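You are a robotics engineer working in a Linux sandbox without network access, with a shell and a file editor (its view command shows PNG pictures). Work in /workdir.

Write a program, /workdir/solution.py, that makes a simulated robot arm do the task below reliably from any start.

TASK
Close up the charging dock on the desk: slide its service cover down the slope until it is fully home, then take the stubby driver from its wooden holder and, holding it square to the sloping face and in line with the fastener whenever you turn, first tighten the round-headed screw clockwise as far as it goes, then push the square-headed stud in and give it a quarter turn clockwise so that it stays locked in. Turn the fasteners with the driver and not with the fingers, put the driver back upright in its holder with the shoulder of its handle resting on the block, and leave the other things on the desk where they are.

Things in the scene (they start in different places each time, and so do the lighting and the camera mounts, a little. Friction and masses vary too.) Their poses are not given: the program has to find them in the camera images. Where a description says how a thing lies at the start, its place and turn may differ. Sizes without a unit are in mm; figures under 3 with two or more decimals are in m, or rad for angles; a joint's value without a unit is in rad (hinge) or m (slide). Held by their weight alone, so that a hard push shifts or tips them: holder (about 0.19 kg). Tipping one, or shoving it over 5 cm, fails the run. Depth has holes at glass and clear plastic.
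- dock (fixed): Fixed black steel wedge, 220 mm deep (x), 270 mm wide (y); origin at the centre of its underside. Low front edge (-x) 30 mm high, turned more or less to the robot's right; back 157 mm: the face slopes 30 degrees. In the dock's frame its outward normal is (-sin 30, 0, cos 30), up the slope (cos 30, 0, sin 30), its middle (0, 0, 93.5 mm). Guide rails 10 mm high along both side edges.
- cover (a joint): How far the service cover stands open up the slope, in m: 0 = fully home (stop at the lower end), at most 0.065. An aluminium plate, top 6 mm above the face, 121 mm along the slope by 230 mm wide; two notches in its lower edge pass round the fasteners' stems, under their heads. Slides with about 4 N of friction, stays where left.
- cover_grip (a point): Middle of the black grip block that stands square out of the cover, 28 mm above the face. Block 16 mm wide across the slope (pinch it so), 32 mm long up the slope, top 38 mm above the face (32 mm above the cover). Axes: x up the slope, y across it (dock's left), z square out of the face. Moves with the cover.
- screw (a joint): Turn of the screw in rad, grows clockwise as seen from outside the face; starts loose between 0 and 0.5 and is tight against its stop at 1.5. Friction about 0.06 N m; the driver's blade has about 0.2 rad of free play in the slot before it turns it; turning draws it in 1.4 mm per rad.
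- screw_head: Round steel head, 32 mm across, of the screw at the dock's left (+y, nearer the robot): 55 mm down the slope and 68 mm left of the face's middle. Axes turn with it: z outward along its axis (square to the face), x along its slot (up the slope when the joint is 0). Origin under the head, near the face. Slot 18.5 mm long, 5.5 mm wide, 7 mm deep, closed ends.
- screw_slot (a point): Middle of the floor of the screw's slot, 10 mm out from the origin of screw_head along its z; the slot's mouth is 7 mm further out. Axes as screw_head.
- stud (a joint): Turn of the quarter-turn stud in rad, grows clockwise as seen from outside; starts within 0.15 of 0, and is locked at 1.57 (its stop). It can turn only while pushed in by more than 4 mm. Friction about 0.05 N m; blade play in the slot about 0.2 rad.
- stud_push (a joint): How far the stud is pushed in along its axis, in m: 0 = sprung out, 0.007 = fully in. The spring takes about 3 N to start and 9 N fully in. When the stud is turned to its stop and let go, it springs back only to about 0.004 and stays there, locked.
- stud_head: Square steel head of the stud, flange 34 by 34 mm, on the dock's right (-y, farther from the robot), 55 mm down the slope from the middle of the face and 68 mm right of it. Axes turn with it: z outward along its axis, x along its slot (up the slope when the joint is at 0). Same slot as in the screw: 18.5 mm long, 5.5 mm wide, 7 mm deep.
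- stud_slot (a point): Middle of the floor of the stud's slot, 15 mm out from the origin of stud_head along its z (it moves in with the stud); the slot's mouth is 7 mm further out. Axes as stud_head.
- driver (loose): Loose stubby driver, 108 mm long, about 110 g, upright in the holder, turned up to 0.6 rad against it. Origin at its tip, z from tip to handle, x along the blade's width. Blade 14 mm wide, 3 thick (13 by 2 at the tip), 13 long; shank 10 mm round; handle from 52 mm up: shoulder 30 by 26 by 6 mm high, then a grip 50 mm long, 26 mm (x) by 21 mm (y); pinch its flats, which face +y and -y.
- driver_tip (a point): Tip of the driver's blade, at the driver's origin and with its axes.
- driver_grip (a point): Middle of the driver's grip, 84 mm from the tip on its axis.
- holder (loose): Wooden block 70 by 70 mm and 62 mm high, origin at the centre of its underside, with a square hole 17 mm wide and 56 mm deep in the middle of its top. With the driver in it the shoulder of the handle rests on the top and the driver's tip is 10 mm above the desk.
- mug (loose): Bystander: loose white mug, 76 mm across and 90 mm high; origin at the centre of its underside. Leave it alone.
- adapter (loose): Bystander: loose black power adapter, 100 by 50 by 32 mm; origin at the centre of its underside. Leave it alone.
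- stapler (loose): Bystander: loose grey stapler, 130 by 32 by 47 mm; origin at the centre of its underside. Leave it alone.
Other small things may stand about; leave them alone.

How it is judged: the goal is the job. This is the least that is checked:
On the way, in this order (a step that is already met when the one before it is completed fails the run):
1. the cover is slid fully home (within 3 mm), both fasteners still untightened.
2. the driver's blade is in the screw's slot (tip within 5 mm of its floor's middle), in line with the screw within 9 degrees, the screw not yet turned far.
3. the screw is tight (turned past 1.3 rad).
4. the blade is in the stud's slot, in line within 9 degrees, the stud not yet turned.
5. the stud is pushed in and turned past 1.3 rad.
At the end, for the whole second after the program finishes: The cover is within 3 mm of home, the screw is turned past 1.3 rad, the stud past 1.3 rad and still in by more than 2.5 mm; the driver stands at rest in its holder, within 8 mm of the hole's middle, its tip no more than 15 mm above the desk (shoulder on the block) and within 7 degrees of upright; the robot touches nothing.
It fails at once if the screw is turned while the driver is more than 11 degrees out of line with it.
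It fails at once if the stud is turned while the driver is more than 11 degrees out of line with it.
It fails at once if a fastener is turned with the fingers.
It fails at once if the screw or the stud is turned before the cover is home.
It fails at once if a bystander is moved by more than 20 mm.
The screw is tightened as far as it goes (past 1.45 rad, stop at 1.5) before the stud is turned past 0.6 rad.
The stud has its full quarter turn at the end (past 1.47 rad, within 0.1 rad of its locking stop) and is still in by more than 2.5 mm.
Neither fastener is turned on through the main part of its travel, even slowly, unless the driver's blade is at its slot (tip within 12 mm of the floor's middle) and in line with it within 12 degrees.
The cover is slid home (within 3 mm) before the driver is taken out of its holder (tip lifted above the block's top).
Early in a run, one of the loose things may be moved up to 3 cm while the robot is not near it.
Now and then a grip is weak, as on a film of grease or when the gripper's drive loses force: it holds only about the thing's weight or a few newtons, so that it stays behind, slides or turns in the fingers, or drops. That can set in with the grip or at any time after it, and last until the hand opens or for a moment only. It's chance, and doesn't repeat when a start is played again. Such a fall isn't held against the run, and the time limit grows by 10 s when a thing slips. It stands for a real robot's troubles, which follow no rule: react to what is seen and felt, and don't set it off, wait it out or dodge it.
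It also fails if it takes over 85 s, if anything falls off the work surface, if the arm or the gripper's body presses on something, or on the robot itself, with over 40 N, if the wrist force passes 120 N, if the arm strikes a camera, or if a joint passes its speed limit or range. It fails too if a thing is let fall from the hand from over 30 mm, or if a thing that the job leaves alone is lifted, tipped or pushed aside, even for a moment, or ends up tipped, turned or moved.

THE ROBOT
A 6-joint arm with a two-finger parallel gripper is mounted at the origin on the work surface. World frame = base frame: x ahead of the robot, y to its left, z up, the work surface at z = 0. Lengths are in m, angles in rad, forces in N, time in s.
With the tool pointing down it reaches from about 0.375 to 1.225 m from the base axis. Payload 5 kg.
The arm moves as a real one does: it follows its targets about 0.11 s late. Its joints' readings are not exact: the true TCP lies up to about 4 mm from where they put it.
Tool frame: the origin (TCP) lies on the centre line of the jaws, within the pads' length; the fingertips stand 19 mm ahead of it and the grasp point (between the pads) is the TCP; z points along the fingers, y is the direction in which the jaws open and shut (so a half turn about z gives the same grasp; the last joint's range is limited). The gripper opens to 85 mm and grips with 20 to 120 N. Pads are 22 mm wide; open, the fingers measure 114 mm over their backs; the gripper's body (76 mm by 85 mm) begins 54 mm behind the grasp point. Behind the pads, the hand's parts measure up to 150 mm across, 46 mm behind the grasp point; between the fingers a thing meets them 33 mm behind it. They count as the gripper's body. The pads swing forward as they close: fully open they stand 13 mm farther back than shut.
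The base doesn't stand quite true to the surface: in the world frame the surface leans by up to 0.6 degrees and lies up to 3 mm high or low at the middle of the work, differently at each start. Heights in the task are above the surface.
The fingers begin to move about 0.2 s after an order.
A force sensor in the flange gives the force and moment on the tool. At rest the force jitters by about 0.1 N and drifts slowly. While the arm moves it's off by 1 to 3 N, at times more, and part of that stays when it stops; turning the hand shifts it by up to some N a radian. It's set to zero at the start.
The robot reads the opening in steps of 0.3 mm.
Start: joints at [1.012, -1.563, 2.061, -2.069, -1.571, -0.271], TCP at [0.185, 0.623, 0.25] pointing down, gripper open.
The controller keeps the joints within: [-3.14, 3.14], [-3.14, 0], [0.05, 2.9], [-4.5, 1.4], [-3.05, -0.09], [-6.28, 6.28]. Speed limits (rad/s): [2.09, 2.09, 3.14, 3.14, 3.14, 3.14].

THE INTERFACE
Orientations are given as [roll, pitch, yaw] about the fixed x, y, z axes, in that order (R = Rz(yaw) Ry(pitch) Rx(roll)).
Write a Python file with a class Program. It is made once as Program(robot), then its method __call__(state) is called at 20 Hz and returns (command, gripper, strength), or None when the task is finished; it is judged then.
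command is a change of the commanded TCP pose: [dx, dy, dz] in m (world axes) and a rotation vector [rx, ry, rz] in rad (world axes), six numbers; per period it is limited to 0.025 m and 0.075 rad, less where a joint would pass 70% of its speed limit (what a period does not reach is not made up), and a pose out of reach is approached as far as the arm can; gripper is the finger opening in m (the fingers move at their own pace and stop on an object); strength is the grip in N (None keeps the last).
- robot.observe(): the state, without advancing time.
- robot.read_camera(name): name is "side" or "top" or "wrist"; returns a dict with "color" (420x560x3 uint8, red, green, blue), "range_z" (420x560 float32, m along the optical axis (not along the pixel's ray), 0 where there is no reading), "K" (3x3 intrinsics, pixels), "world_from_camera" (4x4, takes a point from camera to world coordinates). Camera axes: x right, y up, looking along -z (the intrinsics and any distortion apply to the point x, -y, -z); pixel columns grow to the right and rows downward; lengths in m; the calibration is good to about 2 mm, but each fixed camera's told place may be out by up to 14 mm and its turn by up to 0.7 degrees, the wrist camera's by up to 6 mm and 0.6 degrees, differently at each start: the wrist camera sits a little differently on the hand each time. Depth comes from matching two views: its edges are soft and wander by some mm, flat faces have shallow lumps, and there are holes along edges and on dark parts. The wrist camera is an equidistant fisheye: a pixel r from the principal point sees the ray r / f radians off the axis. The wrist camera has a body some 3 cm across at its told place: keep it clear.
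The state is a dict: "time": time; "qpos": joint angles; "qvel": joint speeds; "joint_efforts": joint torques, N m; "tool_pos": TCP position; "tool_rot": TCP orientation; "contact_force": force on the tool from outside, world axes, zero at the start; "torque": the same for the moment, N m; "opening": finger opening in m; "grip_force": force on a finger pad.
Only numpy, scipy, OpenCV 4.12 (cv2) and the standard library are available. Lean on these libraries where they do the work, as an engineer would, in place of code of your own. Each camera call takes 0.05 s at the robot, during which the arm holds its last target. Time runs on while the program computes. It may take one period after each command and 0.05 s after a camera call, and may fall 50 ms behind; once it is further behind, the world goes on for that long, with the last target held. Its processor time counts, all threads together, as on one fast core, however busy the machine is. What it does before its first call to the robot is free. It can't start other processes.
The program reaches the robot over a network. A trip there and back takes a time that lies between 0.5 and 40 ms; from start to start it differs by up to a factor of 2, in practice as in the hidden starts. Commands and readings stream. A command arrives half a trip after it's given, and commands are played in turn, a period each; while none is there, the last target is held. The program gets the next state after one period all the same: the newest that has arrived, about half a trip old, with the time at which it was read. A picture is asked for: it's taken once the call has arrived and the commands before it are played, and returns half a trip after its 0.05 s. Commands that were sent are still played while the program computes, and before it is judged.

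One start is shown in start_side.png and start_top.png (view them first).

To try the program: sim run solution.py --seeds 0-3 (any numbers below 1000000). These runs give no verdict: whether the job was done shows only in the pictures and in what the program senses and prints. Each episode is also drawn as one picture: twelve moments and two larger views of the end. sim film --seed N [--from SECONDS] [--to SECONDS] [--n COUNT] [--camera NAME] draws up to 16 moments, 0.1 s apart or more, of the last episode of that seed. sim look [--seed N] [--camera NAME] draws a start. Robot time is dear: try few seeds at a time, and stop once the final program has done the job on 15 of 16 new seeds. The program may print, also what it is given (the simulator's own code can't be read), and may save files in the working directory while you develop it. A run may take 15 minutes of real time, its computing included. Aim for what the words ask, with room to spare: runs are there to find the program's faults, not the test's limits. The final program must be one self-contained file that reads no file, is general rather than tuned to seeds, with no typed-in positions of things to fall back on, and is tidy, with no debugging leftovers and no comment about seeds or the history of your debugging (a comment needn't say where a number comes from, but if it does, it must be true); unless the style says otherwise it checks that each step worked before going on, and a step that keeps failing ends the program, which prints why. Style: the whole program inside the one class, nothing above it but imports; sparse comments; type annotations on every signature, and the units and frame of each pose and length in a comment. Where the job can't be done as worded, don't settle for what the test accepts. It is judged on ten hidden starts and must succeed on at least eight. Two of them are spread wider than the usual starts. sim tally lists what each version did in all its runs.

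View /workdir/start_side.png

View /workdir/start_top.png

```bash
cd /workdir; ls -la; sim --help; sim run --help; sim look --help; sim film --help; nproc; python3 -V
```

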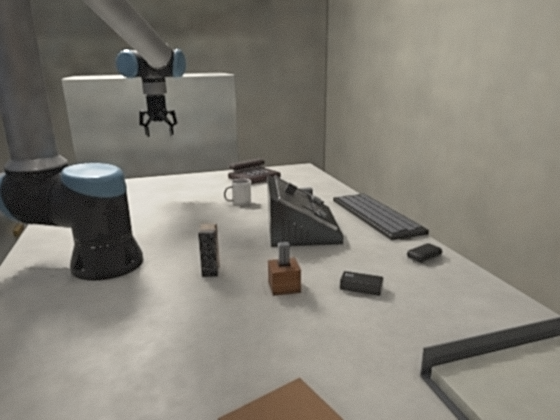

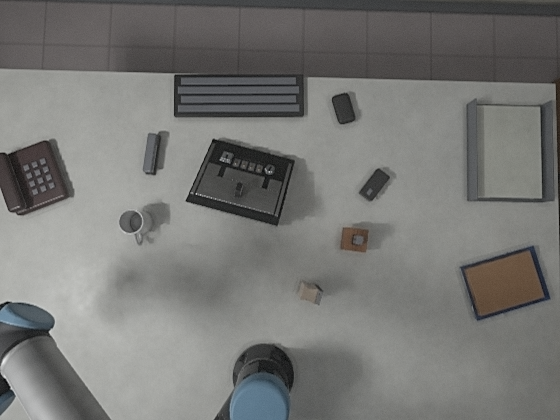

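```text
total 596
drwxr-xr-x  3 agent agent   4096 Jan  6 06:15 .
drwxr-xr-x 23 root  root    4096 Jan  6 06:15 ..
drwxr-xr-x  2 agent agent   4096 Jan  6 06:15 pics
-rw-r--r--  1 agent agent 303821 Jan  1  1970 start_side.png
-rw-r--r--  1 agent agent 288153 Jan  1  1970 start_top.png
usage: sim [-h] {run,look,film,tally} ...

positional arguments:
  {run,look,film,tally}

options:
  -h, --help            show this help message and exit
usage: sim run [-h] [--seeds SEEDS] [--film] program

positional arguments:
  program

options:
  -h, --help     show this help message and exit
  --seeds SEEDS
  --film
usage: sim look [-h] [--seed SEED] [--camera CAMERA]

options:
  -h, --help       show this help message and exit
  --seed SEED
  --camera CAMERA
usage: sim film [-h] [--seed SEED] [--from START] [--to STOP] [--n N]
                [--camera CAMERA]

options:
  -h, --help       show this help message and exit
  --seed SEED
  --from START
  --to STOP
  --n N
  --camera CAMERA
4
Python 3.13.15
```

```bash
cd /workdir; mkdir -p d; cat > cap.py <<'E'
import numpy as np, pickle, os, time
class Program:
    def __init__(s, robot):
        s.r=robot
    def __call__(s, st):
        d={n:s.r.read_camera(n) for n in ("top","side","wrist")}
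        d['st']=st
        k=len(os.listdir('d'))
        pickle.dump(d,open(f'd/start_{k}.pkl','wb'))
        print(k, st)
        for n in ("top","side","wrist"): print(n,d[n]['K'],d[n]['world_from_camera'], d[n].keys())
        return None
E
sim run cap.py --seeds 0-3; ls d pics; python3 -c "import matplotlib" ; pip list 2>/dev/null
```

```text
seed 0: ran (1.46 s)
  peaks (forces smoothed over 0.04 s; joint_speed as a share of its limit): {'wrist_N': 0.03, 'joint_speed': 0.0}
  printed:
    2 {'time': 0.0, 'qpos': array([ 1.01199444, -1.56330289,  2.06121034, -2.06879781, -1.57080071,
           -0.27101439]), 'qvel': array([ 3.77122808e-04,  2.99326749e-05,  4.84477712e-05, -1.10412224e-03,
            7.64669328e-04, -2.02353990e-04]), 'joint_efforts': array([ 1.77627129e-02, -4.25037246e+01, -4.13533884e+01, -4.12381490e+00,
           -1.45220268e-02,  2.09321854e-03]), 'tool_pos': array([0.18450875, 0.62327493, 0.25034127]), 'tool_rot': array([ 3.14156326e+00, -8.94250503e-05,  1.28300883e+00]), 'contact_force': array([0., 0., 0.]), 'torque': array([-3.11766288e-05, -4.38665128e-04,  2.65353098e-04]), 'grip_force': 0.0, 'opening': 0.085408}
    top [[396.42095957   0.         280.33185282]
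     [  0.         396.42095957 209.9402124 ]
     [  0.           0.           1.        ]] [[-0.01303771  0.99693642 -0.07712193  0.42748663]
     [-0.99990674 -0.01331245 -0.00304939 -0.04273521]
     [-0.00406673  0.07707498  0.99701701  1.25231199]
     [ 0.          0.          0.          1.        ]] dict_keys(['color', 'range_z', 'K', 'world_from_camera'])
    side [[429.63646715   0.         279.51875406]
     [  0.         429.63646715 210.66989504]
     [  0.           0.           1.        ]] [[ 9.53084063e-01  9.21855271e-02 -2.88327241e-01  1.54644127e-01]
     [-3.02704430e-01  2.93058969e-01 -9.06910397e-01 -1.16521457e+00]
     [ 8.92871091e-04  9.51639779e-01  3.07214800e-01  4.90306695e-01]
     [ 0.00000000e+00  0.00000000e+00  0.00000000e+00  1.00000000e+00]] dict_keys(['color', 'range_z', 'K', 'world_from_camera'])
    wrist [[348.56475055   0.         288.02786871]
     [  0.         348.56475055 203.43233756]
     [  0.           0.           1.        ]] [[ 9.58906041e-01  2.69927851e-01  8.73965631e-02  2.18081387e-01]
     [-2.83723637e-01  9.11933048e-01  2.96443948e-01  6.96099440e-01]
     [ 3.18663563e-04 -3.09058363e-01  9.51043020e-01  3.74768404e-01]
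     [ 0.00000000e+00  0.00000000e+00  0.00000000e+00  1.00000000e+00]] dict_keys(['color', 'range_z', 'K', 'world_from_camera'])
seed 1: ran (1.46 s)
  peaks (forces smoothed over 0.04 s; joint_speed as a share of its limit): {'wrist_N': 0.03, 'joint_speed': 0.0}
  printed:
    3 {'time': 0.0, 'qpos': array([ 1.01200115, -1.56329674,  2.06120113, -2.06880454, -1.57079869,
           -0.27099657]), 'qvel': array([-0.00013696,  0.00011687, -0.00069977, -0.00041066,  0.00091828,
            0.00080301]), 'joint_efforts': array([-4.50822192e-01, -4.18003431e+01, -4.15622299e+01, -4.14248460e+00,
           -1.61289440e-02,  5.13307741e-03]), 'tool_pos': array([0.18450796, 0.62328261, 0.25034395]), 'tool_rot': array([ 3.14156258e+00, -9.94090390e-05,  1.28299771e+00]), 'contact_force': array([0., 0., 0.]), 'torque': array([0.00508438, 0.00338939, 0.00191585]), 'grip_force': 0.0, 'opening': 0.085408}
    top [[396.42095957   0.         280.33185282]
     [  0.         396.42095957 209.9402124 ]
     [  0.           0.           1.        ]] [[-0.01991195  0.99663551 -0.07950576  0.41034554]
     [-0.99977705 -0.02040718 -0.0054212  -0.02147906]
     [-0.00702545  0.07938009  0.99681967  1.26508564]
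     [ 0.          0.          0.          1.        ]] dict_keys(['color', 'range_z', 'K', 'world_from_camera'])
    side [[429.63646715   0.         279.51875406]
     [  0.         429.63646715 210.66989504]
     [  0.           0.           1.        ]] [[ 0.94812864  0.13711271 -0.28679641  0.15858271]
     [-0.31582342  0.30366777 -0.89891126 -1.14869068]
     [-0.03616133  0.94286054  0.33121952  0.51263589]
     [ 0.          0.          0.          1.        ]] dict_keys(['color', 'range_z', 'K', 'world_from_camera'])
    wrist [[348.56475055   0.         288.02786871]
     [  0.         348.56475055 203.43233756]
     [  0.           0.           1.        ]] [[ 9.58906017e-01  2.69927947e-01  8.73965319e-02  2.18085937e-01]
     [-2.83723719e-01  9.11933070e-01  2.96443801e-01  6.96097771e-01]
     [ 3.18679093e-04 -3.09058214e-01  9.51043069e-01  3.74771422e-01]
     [ 0.00000000e+00  0.00000000e+00  0.00000000e+00  1.00000000e+00]] dict_keys(['color', 'range_z', 'K', 'world_from_camera'])
seed 2: ran (1.46 s)
  peaks (forces smoothed over 0.04 s; joint_speed as a share of its limit): {'wrist_N': 0.03, 'joint_speed': 0.0}
  printed:
    1 {'time': 0.0, 'qpos': array([ 1.01201007, -1.56329654,  2.06120529, -2.06879854, -1.57080613,
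           -0.27099118]), 'qvel': array([ 2.11661514e-05, -1.44439354e-04,  7.42352231e-04, -2.92405382e-04,
            1.75969988e-03, -9.31097561e-04]), 'joint_efforts': array([ 1.31371763e-01, -4.26759670e+01, -4.13042832e+01, -4.11987543e+00,
           -1.23547094e-02, -3.90844292e-03]), 'tool_pos': array([0.18450205, 0.62327991, 0.25034052]), 'tool_rot': array([ 3.14155819e+00, -8.74263729e-05,  1.28300126e+00]), 'contact_force': array([0., 0., 0.]), 'torque': array([-7.80509750e-05,  7.38649081e-04,  5.57010436e-04]), 'grip_force': 0.0, 'opening': 0.085408}
    top [[396.42095957   0.         280.33185282]
     [  0.         396.42095957 209.9402124 ]
     [  0.           0.           1.        ]] [[ 0.0132501   0.99600768 -0.08827876  0.41606428]
     [-0.99976824  0.01469461  0.01573326 -0.01791172]
     [ 0.01696767  0.08804983  0.99597155  1.27799133]
     [ 0.          0.          0.          1.        ]] dict_keys(['color', 'range_z', 'K', 'world_from_camera'])
    side [[429.63646715   0.         279.51875406]
     [  0.         429.63646715 210.66989504]
     [  0.           0.           1.        ]] [[ 0.94868232  0.09157957 -0.30267975  0.15191212]
     [-0.31587961  0.31952051 -0.89337938 -1.14377217]
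     [ 0.01489709  0.94314359  0.33205158  0.52349479]
     [ 0.          0.          0.          1.        ]] dict_keys(['color', 'range_z', 'K', 'world_from_camera'])
    wrist [[348.56475055   0.         288.02786871]
     [  0.         348.56475055 203.43233756]
     [  0.           0.           1.        ]] [[ 9.58906056e-01  2.69927867e-01  8.73963531e-02  2.18091324e-01]
     [-2.83723588e-01  9.11933136e-01  2.96443725e-01  6.96095195e-01]
     [ 3.18791997e-04 -3.09058090e-01  9.51043109e-01  3.74774826e-01]
     [ 0.00000000e+00  0.00000000e+00  0.00000000e+00  1.00000000e+00]] dict_keys(['color', 'range_z', 'K', 'world_from_camera'])
seed 3: ran (1.46 s)
  peaks (forces smoothed over 0.04 s; joint_speed as a share of its limit): {'wrist_N': 0.03, 'joint_speed': 0.0}
  printed:
    0 {'time': 0.0, 'qpos': array([ 1.01200368, -1.5632977 ,  2.06119861, -2.0687994 , -1.57078969,
           -0.27100028]), 'qvel': array([-2.16530328e-04,  4.87892646e-04,  1.32089578e-04,  5.87011476e-04,
            9.69638935e-05, -5.22273294e-04]), 'joint_efforts': array([ 5.37962351e-01, -4.27517064e+01, -4.12831483e+01, -4.11153152e+00,
            8.78745225e-03, -7.70447446e-04]), 'tool_pos': array([0.18450427, 0.6232843 , 0.2503455 ]), 'tool_rot': array([ 3.14157170e+00, -1.00208097e-04,  1.28300396e+00]), 'contact_force': array([0., 0., 0.]), 'torque': array([-0.00400265,  0.00062692,  0.00305132]), 'grip_force': 0.0, 'opening': 0.085408}
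    top [[396.42095957   0.         280.33185282]
     [  0.         396.42095957 209.9402124 ]
     [  0.           0.           1.        ]] [[ 0.02376007  0.99775167 -0.06266637  0.41774413]
     [-0.99969304  0.02327257 -0.00849795 -0.0290169 ]
     [-0.00702044  0.06284905  0.99799835  1.27471664]
     [ 0.          0.          0.          1.        ]] dict_keys(['color', 'range_z', 'K', 'world_from_camera'])
    side [[429.63646715   0.         279.51875406]
     [  0.         429.63646715 210.66989504]
     [  0.           0.           1.        ]] [[ 0.94830209  0.07776992 -0.30769301  0.12903191]
     [-0.31649817  0.30351575 -0.89872526 -1.13236442]
     [ 0.02349588  0.94964732  0.31243866  0.48912884]
     [ 0.          0.          0.          1.        ]] dict_keys(['color', 'range_z', 'K', 'world_from_camera'])
    wrist [[348.56475055   0.         288.02786871]
     [  0.         348.56475055 203.43233756]
     [  0.           0.           1.        ]] [[ 9.58906072e-01  2.69927861e-01  8.73961992e-02  2.18083823e-01]
     [-2.83723535e-01  9.11933178e-01  2.96443647e-01  6.96096954e-01]
     [ 3.18905858e-04 -3.09057971e-01  9.51043148e-01  3.74770456e-01]
     [ 0.00000000e+00  0.00000000e+00  0.00000000e+00  1.00000000e+00]] dict_keys(['color', 'range_z', 'K', 'world_from_camera'])
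4 run
d:
start_0.pkl
start_1.pkl
start_2.pkl
start_3.pkl

pics:
Traceback (most recent call last):
  File "<string>", line 1, in <module>
    import matplotlib
ModuleNotFoundError: No module named 'matplotlib'
```

```bash
cd /workdir; cat > v.py <<'E'
import numpy as np,pickle,cv2
rows=[]
for k in range(4):
    d=pickle.load(open(f'd/start_{k}.pkl','rb'))
    c=d['top']; z=c['range_z'];K=c['K'];T=c['world_from_camera']
    v,u=np.mgrid[:420,:560]
    P=np.stack([(u-K[0,2])/K[0,0]*z,-(v-K[1,2])/K[1,1]*z,-z],-1)@T[:3,:3].T+T[:3,3]
    h=cv2.applyColorMap(np.clip((P[...,2]+.02)/.2*255,0,255).astype('u1'),cv2.COLORMAP_TURBO);h[z==0]=0
    rows.append(np.hstack([c['color'][...,::-1],h,d['wrist']['color'][...,::-1]]))
cv2.imwrite('a.png',np.vstack(rows))
E
python3 v.py; ls pics
```

View /workdir/a.png

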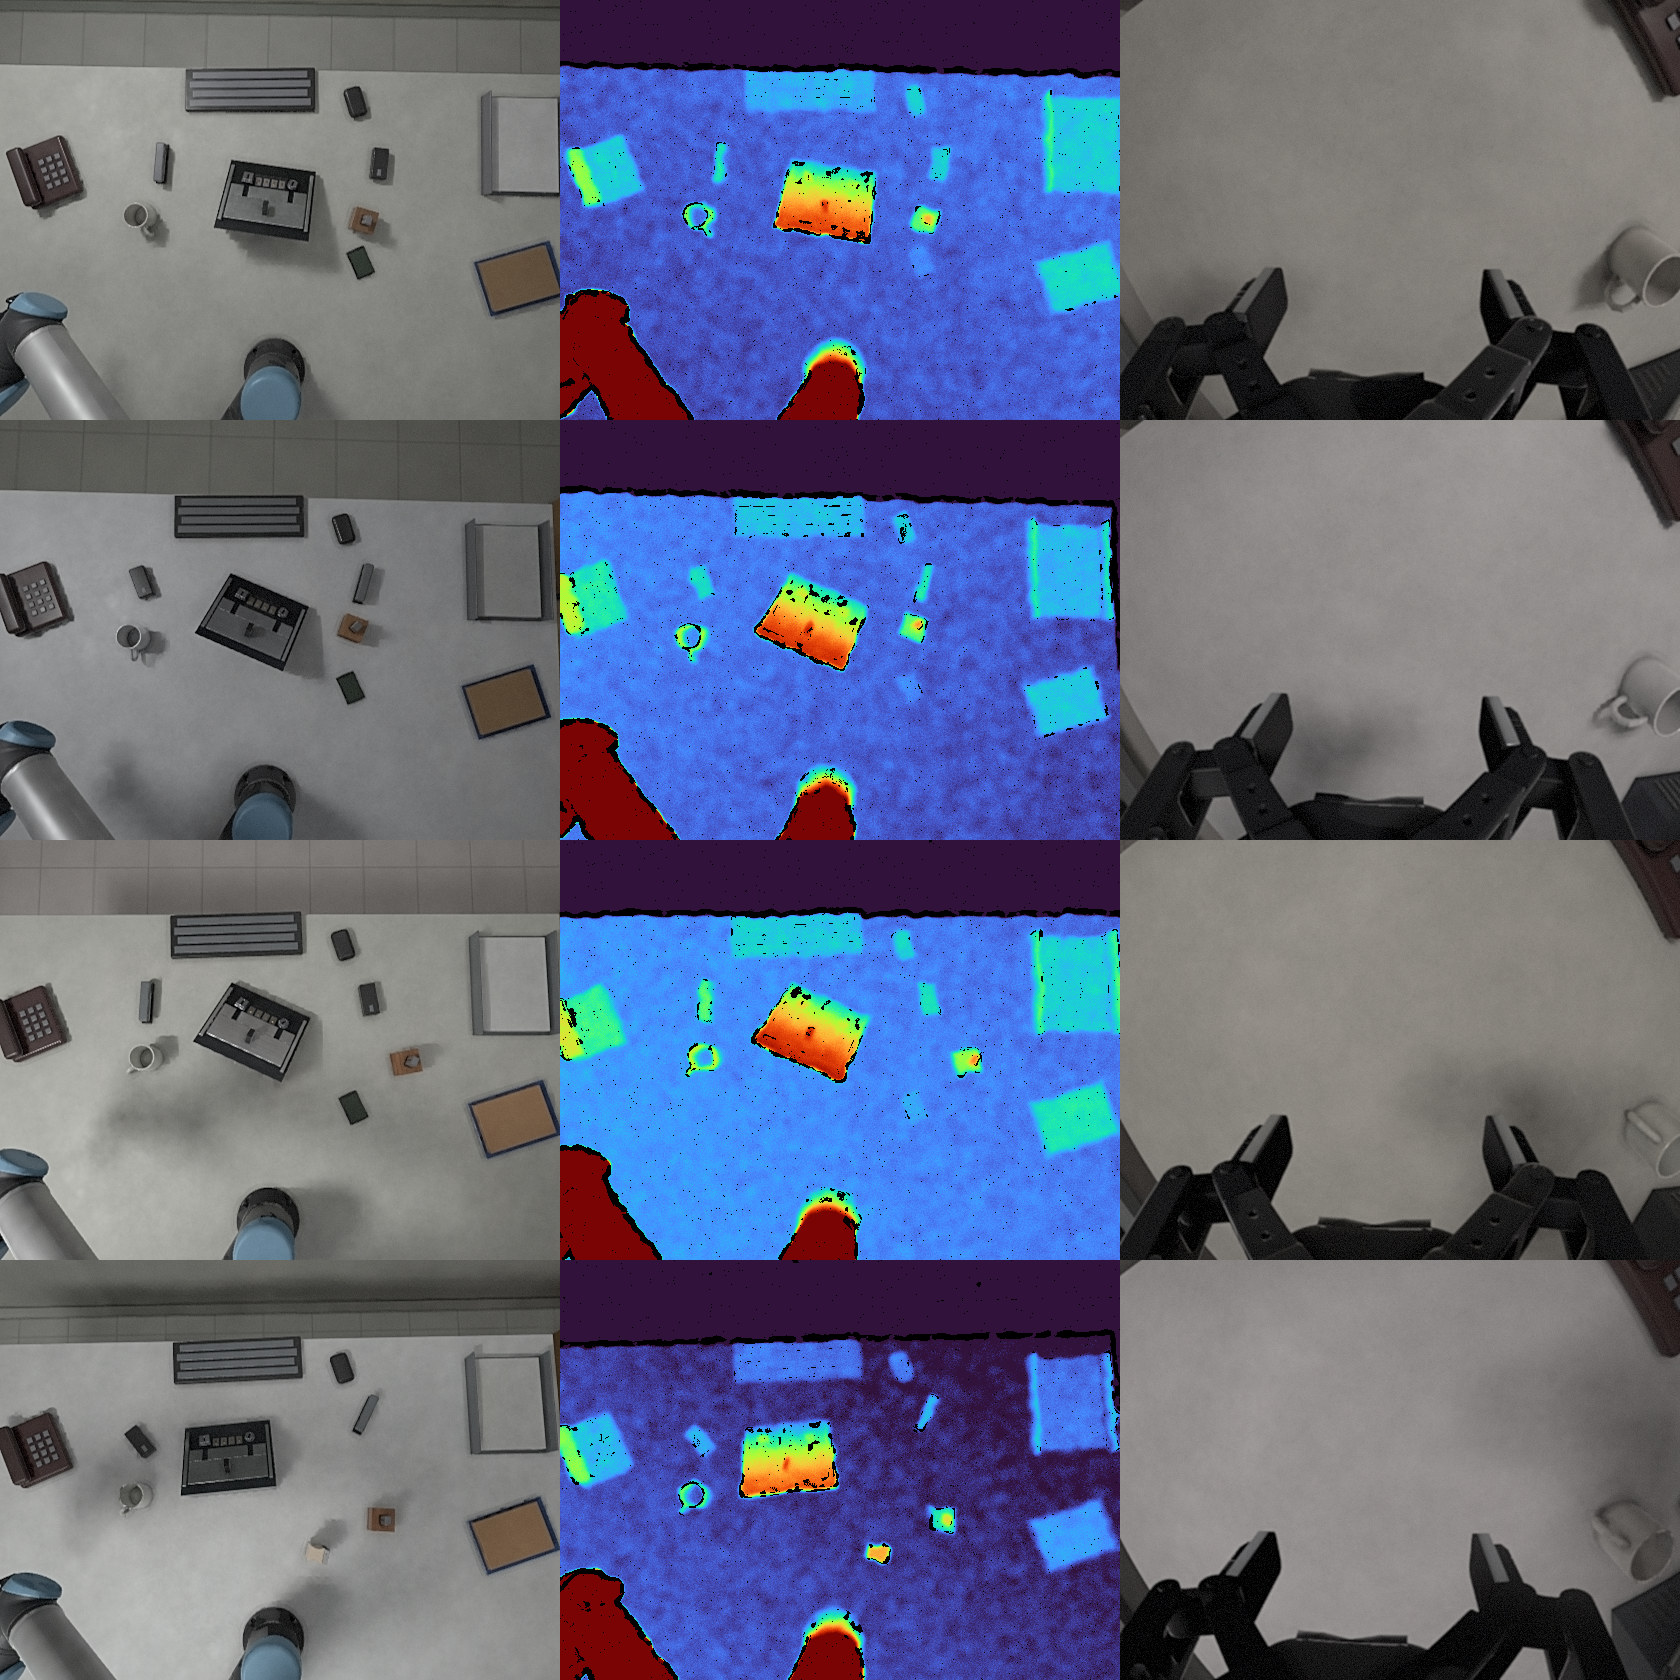

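```bash
cd /workdir; cat > coarse.py <<'E'
import numpy as np, cv2
def cloud(c, fish=False):
    K=c['K'];z=c['range_z'];T=c['world_from_camera']
    v,u=np.mgrid[:420,:560]
    a=(u-K[0,2])/K[0,0];b=(v-K[1,2])/K[1,1]
    if fish:
        r=np.hypot(a,b)+1e-9;s=np.tan(r)/r;a=a*s;b=b*s
    return np.stack([a*z,-b*z,-z],-1)@T[:3,:3].T+T[:3,3], z>0
def plane(P,tols):
    k=np.ones(len(P),bool);A=np.c_[P[:,:2],np.ones(len(P))]
    for t in tols:
        w=np.linalg.lstsq(A[k],P[k,2],rcond=None)[0];k=abs(A@w-P[:,2])<t
    return w,k
def survey(c):
    P,ok=cloud(c)
    S=P[::4,::4][ok[::4,::4]];S=S[abs(S[:,2])<.04]
    w,_=plane(S,(.015,.008,.005,.005))
    P[...,2]-=P[...,:2]@w[:2]+w[2]
    m=(ok&(P[...,2]>.025)&(P[...,2]<.2)).astype('u1')
    n,L,st,_=cv2.connectedComponentsWithStats(m)
    hsv=cv2.cvtColor(c['color'],cv2.COLOR_RGB2HSV)
    dock=None;hold=None
    for i in range(1,n):
        if st[i,4]<150: continue
        k=L==i;Q=P[k]
        (cx,cy),(a,b),ang=cv2.minAreaRect(Q[:,:2].astype('f4'))
        w,inl=plane(Q,(.02,.01,.01))
        sl=np.degrees(np.arctan(np.hypot(*w[:2])))
        h=hsv[k];wood=(h[:,0]<20)&(h[:,0]>3)&(h[:,1]>90)
        #print(np.round([cx,cy,a,b,ang,sl,inl.mean(),np.percentile(Q[:,2],[50,98])[1],wood.mean()],3),np.median(h,0))
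        if abs(sl-30)<5 and min(a,b)>.18 and max(a,b)<.34: 
            (cx,cy),(a,b),ang=cv2.minAreaRect(Q[inl,:2].astype('f4'))
            dock=(cx,cy,np.arctan2(w[1],w[0]),a,b,ang)
        if wood.mean()>.3 and max(a,b)<.12 and Q[:,2].max()>.085: hold=np.median(Q[wood],0),np.median(h[wood],0)
    return dock,hold
if __name__=='__main__':
    import pickle
    for k in range(4): print(survey(pickle.load(open(f'd/start_{k}.pkl','rb'))['top']))
E
python3 coarse.py
(cat coarse.py | sed '/__main__/,$d'; cat <<'E'
import pickle
from scipy.spatial.transform import Rotation as Ro
class Program:
    def __init__(s,r):
        s.r=r;s.g=None;s.open=.085;s.F=40;s.log=[];s.shots={}
    def __call__(s,st):
        s.st=st;s.p=st['tool_pos'];s.R=Ro.from_euler('xyz',st['tool_rot']).as_matrix()
        if s.g is None: s.cp=s.p.copy();s.cR=s.R.copy();s.g=s.main()
        s.log.append((st,s.cp.copy(),s.cR.copy()))
        try: p,R=next(s.g)
        except StopIteration:
            pickle.dump((s.shots,s.log),open('d/ex_%d.pkl'%(s.dock[0]*1e4),'wb'));print(s.dock);return None
        c=np.r_[p-s.cp,Ro.from_matrix(R@s.cR.T).as_rotvec()];s.cp=p.copy();s.cR=R.copy()
        return c,s.open,s.F
    def move(s,p,R,v=.3,w=1.):
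        p0,R0=s.cp.copy(),s.cR.copy();rv=Ro.from_matrix(R@R0.T).as_rotvec()
        n=int(max(np.linalg.norm(p-p0)/v,np.linalg.norm(rv)/w,.25)*1.5/.05)+1
        for i in range(1,n+1):
            t=i/n;t=t*t*(3-2*t)
            yield p0+t*(p-p0),Ro.from_rotvec(t*rv).as_matrix()@R0
    def wait(s,n):
        for i in range(n): yield s.cp,s.cR
    def shot(s,name):
        yield from s.wait(7)
        c=s.r.read_camera('wrist');c['st']=s.st;s.shots[name]=c
        print(name,s.st['time'],(s.p-s.cp).round(5),s.st['contact_force'].round(2),s.st['opening'])
    def main(s):
        top=s.r.read_camera('top');s.shots['top']=top
        s.dock,h=survey(top);cx,cy,a=s.dock[:3]
        u=np.array([np.cos(a)*.866,np.sin(a)*.866,.5]);l=np.array([-np.sin(a),np.cos(a),0]);n=np.cross(u,l);n/=np.linalg.norm(n);u=np.cross(l,n)
        o=np.array([cx,cy,.0935]);Rt=np.c_[-u,l,-n]
        yield from s.move(o+.03*u+.16*n,Rt,.33)
        yield from s.shot('dock')
        yield from s.move(o+.05*u+.08*n,Rt)
        yield from s.shot('dock2')
        for nm,y in(('screw',.068),('stud',-.068)):
            yield from s.move(o-.055*u+y*l+.11*n,Rt)
            yield from s.shot(nm)
        Rh=Ro.from_euler('xyz',[np.pi,0,0]).as_matrix();hp=h[0]*[1,1,0]
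        yield from s.move(s.cp+[0,0,.08],Rt)
        yield from s.move(hp+[0,0,.22],Rh)
        yield from s.shot('hold')
        yield from s.move(hp+[-.05,0,.17],Rh)
        yield from s.shot('hold2')
        s.open=0.021
        yield from s.wait(15)
        yield from s.shot('closed')
E
) > ex.py; sim run ex.py --seeds 0-1; ls d pics
```

```text
((0.5311526656150818, 0.020574569702148438, np.float64(2.997659116840742), 0.2683115005493164, 0.21404431760311127, 81.91873931884766), (array([ 0.46242735, -0.26236121,  0.0604712 ]), array([13., 98., 90.])))
((0.5577642917633057, 0.0374874621629715, np.float64(2.757180583448978), 0.27065399289131165, 0.21737255156040192, 69.50959777832031), (array([ 0.52625948, -0.25333178,  0.06065706]), array([ 13., 107.,  85.])))
((0.5817355513572693, 0.034361034631729126, np.float64(2.6900980866868163), 0.26383456587791443, 0.21411921083927155, 65.03894805908203), (array([ 0.47773227, -0.40276204,  0.05899504]), array([ 12., 111., 102.])))
((0.5571241974830627, 0.14379514753818512, np.float64(-3.052014510078878), 0.2174426019191742, 0.27140066027641296, 4.2210564613342285), (array([ 0.35483135, -0.31422824,  0.06088994]), array([ 11. , 109. ,  84.5])))
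seed 0: ran (13.89 s, 0.33 s of it while the program computed)
  peaks (forces smoothed over 0.04 s; joint_speed as a share of its limit): {'wrist_N': 2.04, 'joint_speed': 0.31}
  printed:
    dock 4.175 [-0.e+00  0.e+00 -1.e-05] [  5.68 -12.45  -5.11] 0.085136
    dock2 5.025 [-0.e+00  1.e-05  2.e-05] [  6.23 -13.12  -5.22] 0.084864
    screw 6.0833 [-1.e-05  1.e-05 -1.e-05] [  6.2  -12.6   -5.41] 0.084864
    stud 7.1833 [-2.e-05  2.e-05 -1.e-05] [  5.5  -13.31  -5.22] 0.084864
    hold 10.5833 [-1.e-05  1.e-05 -1.e-05] [ 8.8  -8.82 -0.2 ] 0.084864
    hold2 11.3833 [-0.e+00  1.e-05  1.e-05] [ 8.27 -9.41 -0.15] 0.084864
    closed 12.5417 [-0.e+00  1.e-05  0.e+00] [ 8.58 -9.41 -0.22] 0.020944
    (0.5817355513572693, 0.034361034631729126, np.float64(2.6900980866868163), 0.26383456587791443, 0.21411921083927155, 65.03894805908203)
seed 1: ran (14.02 s, 0.41 s of it while the program computed)
  peaks (forces smoothed over 0.04 s; joint_speed as a share of its limit): {'wrist_N': 2.03, 'joint_speed': 0.31}
  printed:
    dock 3.7583 [ 0.e+00 -0.e+00 -1.e-05] [-4.79  0.36  0.81] 0.085136
    dock2 4.6167 [ 0.e+00 -0.e+00  2.e-05] [-4.38 -0.21  1.4 ] 0.084864
    screw 5.6667 [-1.e-05 -0.e+00 -2.e-05] [-5.53  0.03  1.66] 0.084864
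    stud 6.7667 [-1.e-05  0.e+00  0.e+00] [-4.31 -0.37  1.59] 0.084864
    hold 10.7167 [-0.e+00 -1.e-05 -0.e+00] [-8.23  0.76  0.08] 0.084864
    hold2 11.525 [0.e+00 0.e+00 1.e-05] [-8.02  0.26  0.22] 0.084864
    closed 12.675 [-1.e-05 -0.e+00 -0.e+00] [-7.44  0.16  0.51] 0.020944
    (0.5571241974830627, 0.14379514753818512, np.float64(-3.052014510078878), 0.2174426019191742, 0.27140066027641296, 4.2210564613342285)
seed 0 drawn, picture: /workdir/pics/film_6_0.png
seed 1 drawn, picture: /workdir/pics/film_6_1.png
2 run
d:
ex_5571.pkl
ex_5817.pkl
start_0.pkl
start_1.pkl
start_2.pkl
start_3.pkl

pics:
film_6_0.png
film_6_1.png
```

```bash
cd /workdir; cat > v2.py <<'E'
import numpy as np,pickle,cv2,sys
from coarse import *
for f in ('5817','5571'):
    sh,log=pickle.load(open(f'd/ex_{f}.pkl','rb'))
    ims=[]
    for k in ('dock','dock2','screw','stud','hold','closed'):
        c=sh[k];z=c['range_z']
        h=cv2.applyColorMap(np.clip((z-.1)/.28*255,0,255).astype('u1'),cv2.COLORMAP_TURBO);h[z==0]=0
        ims.append(np.vstack([c['color'][...,::-1],h]))
    cv2.imwrite(f'a{f}.png',np.vstack([np.hstack(ims[:3]),np.hstack(ims[3:])]))
E
python3 v2.py
```

View /workdir/a5817.png

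View /workdir/a5571.png

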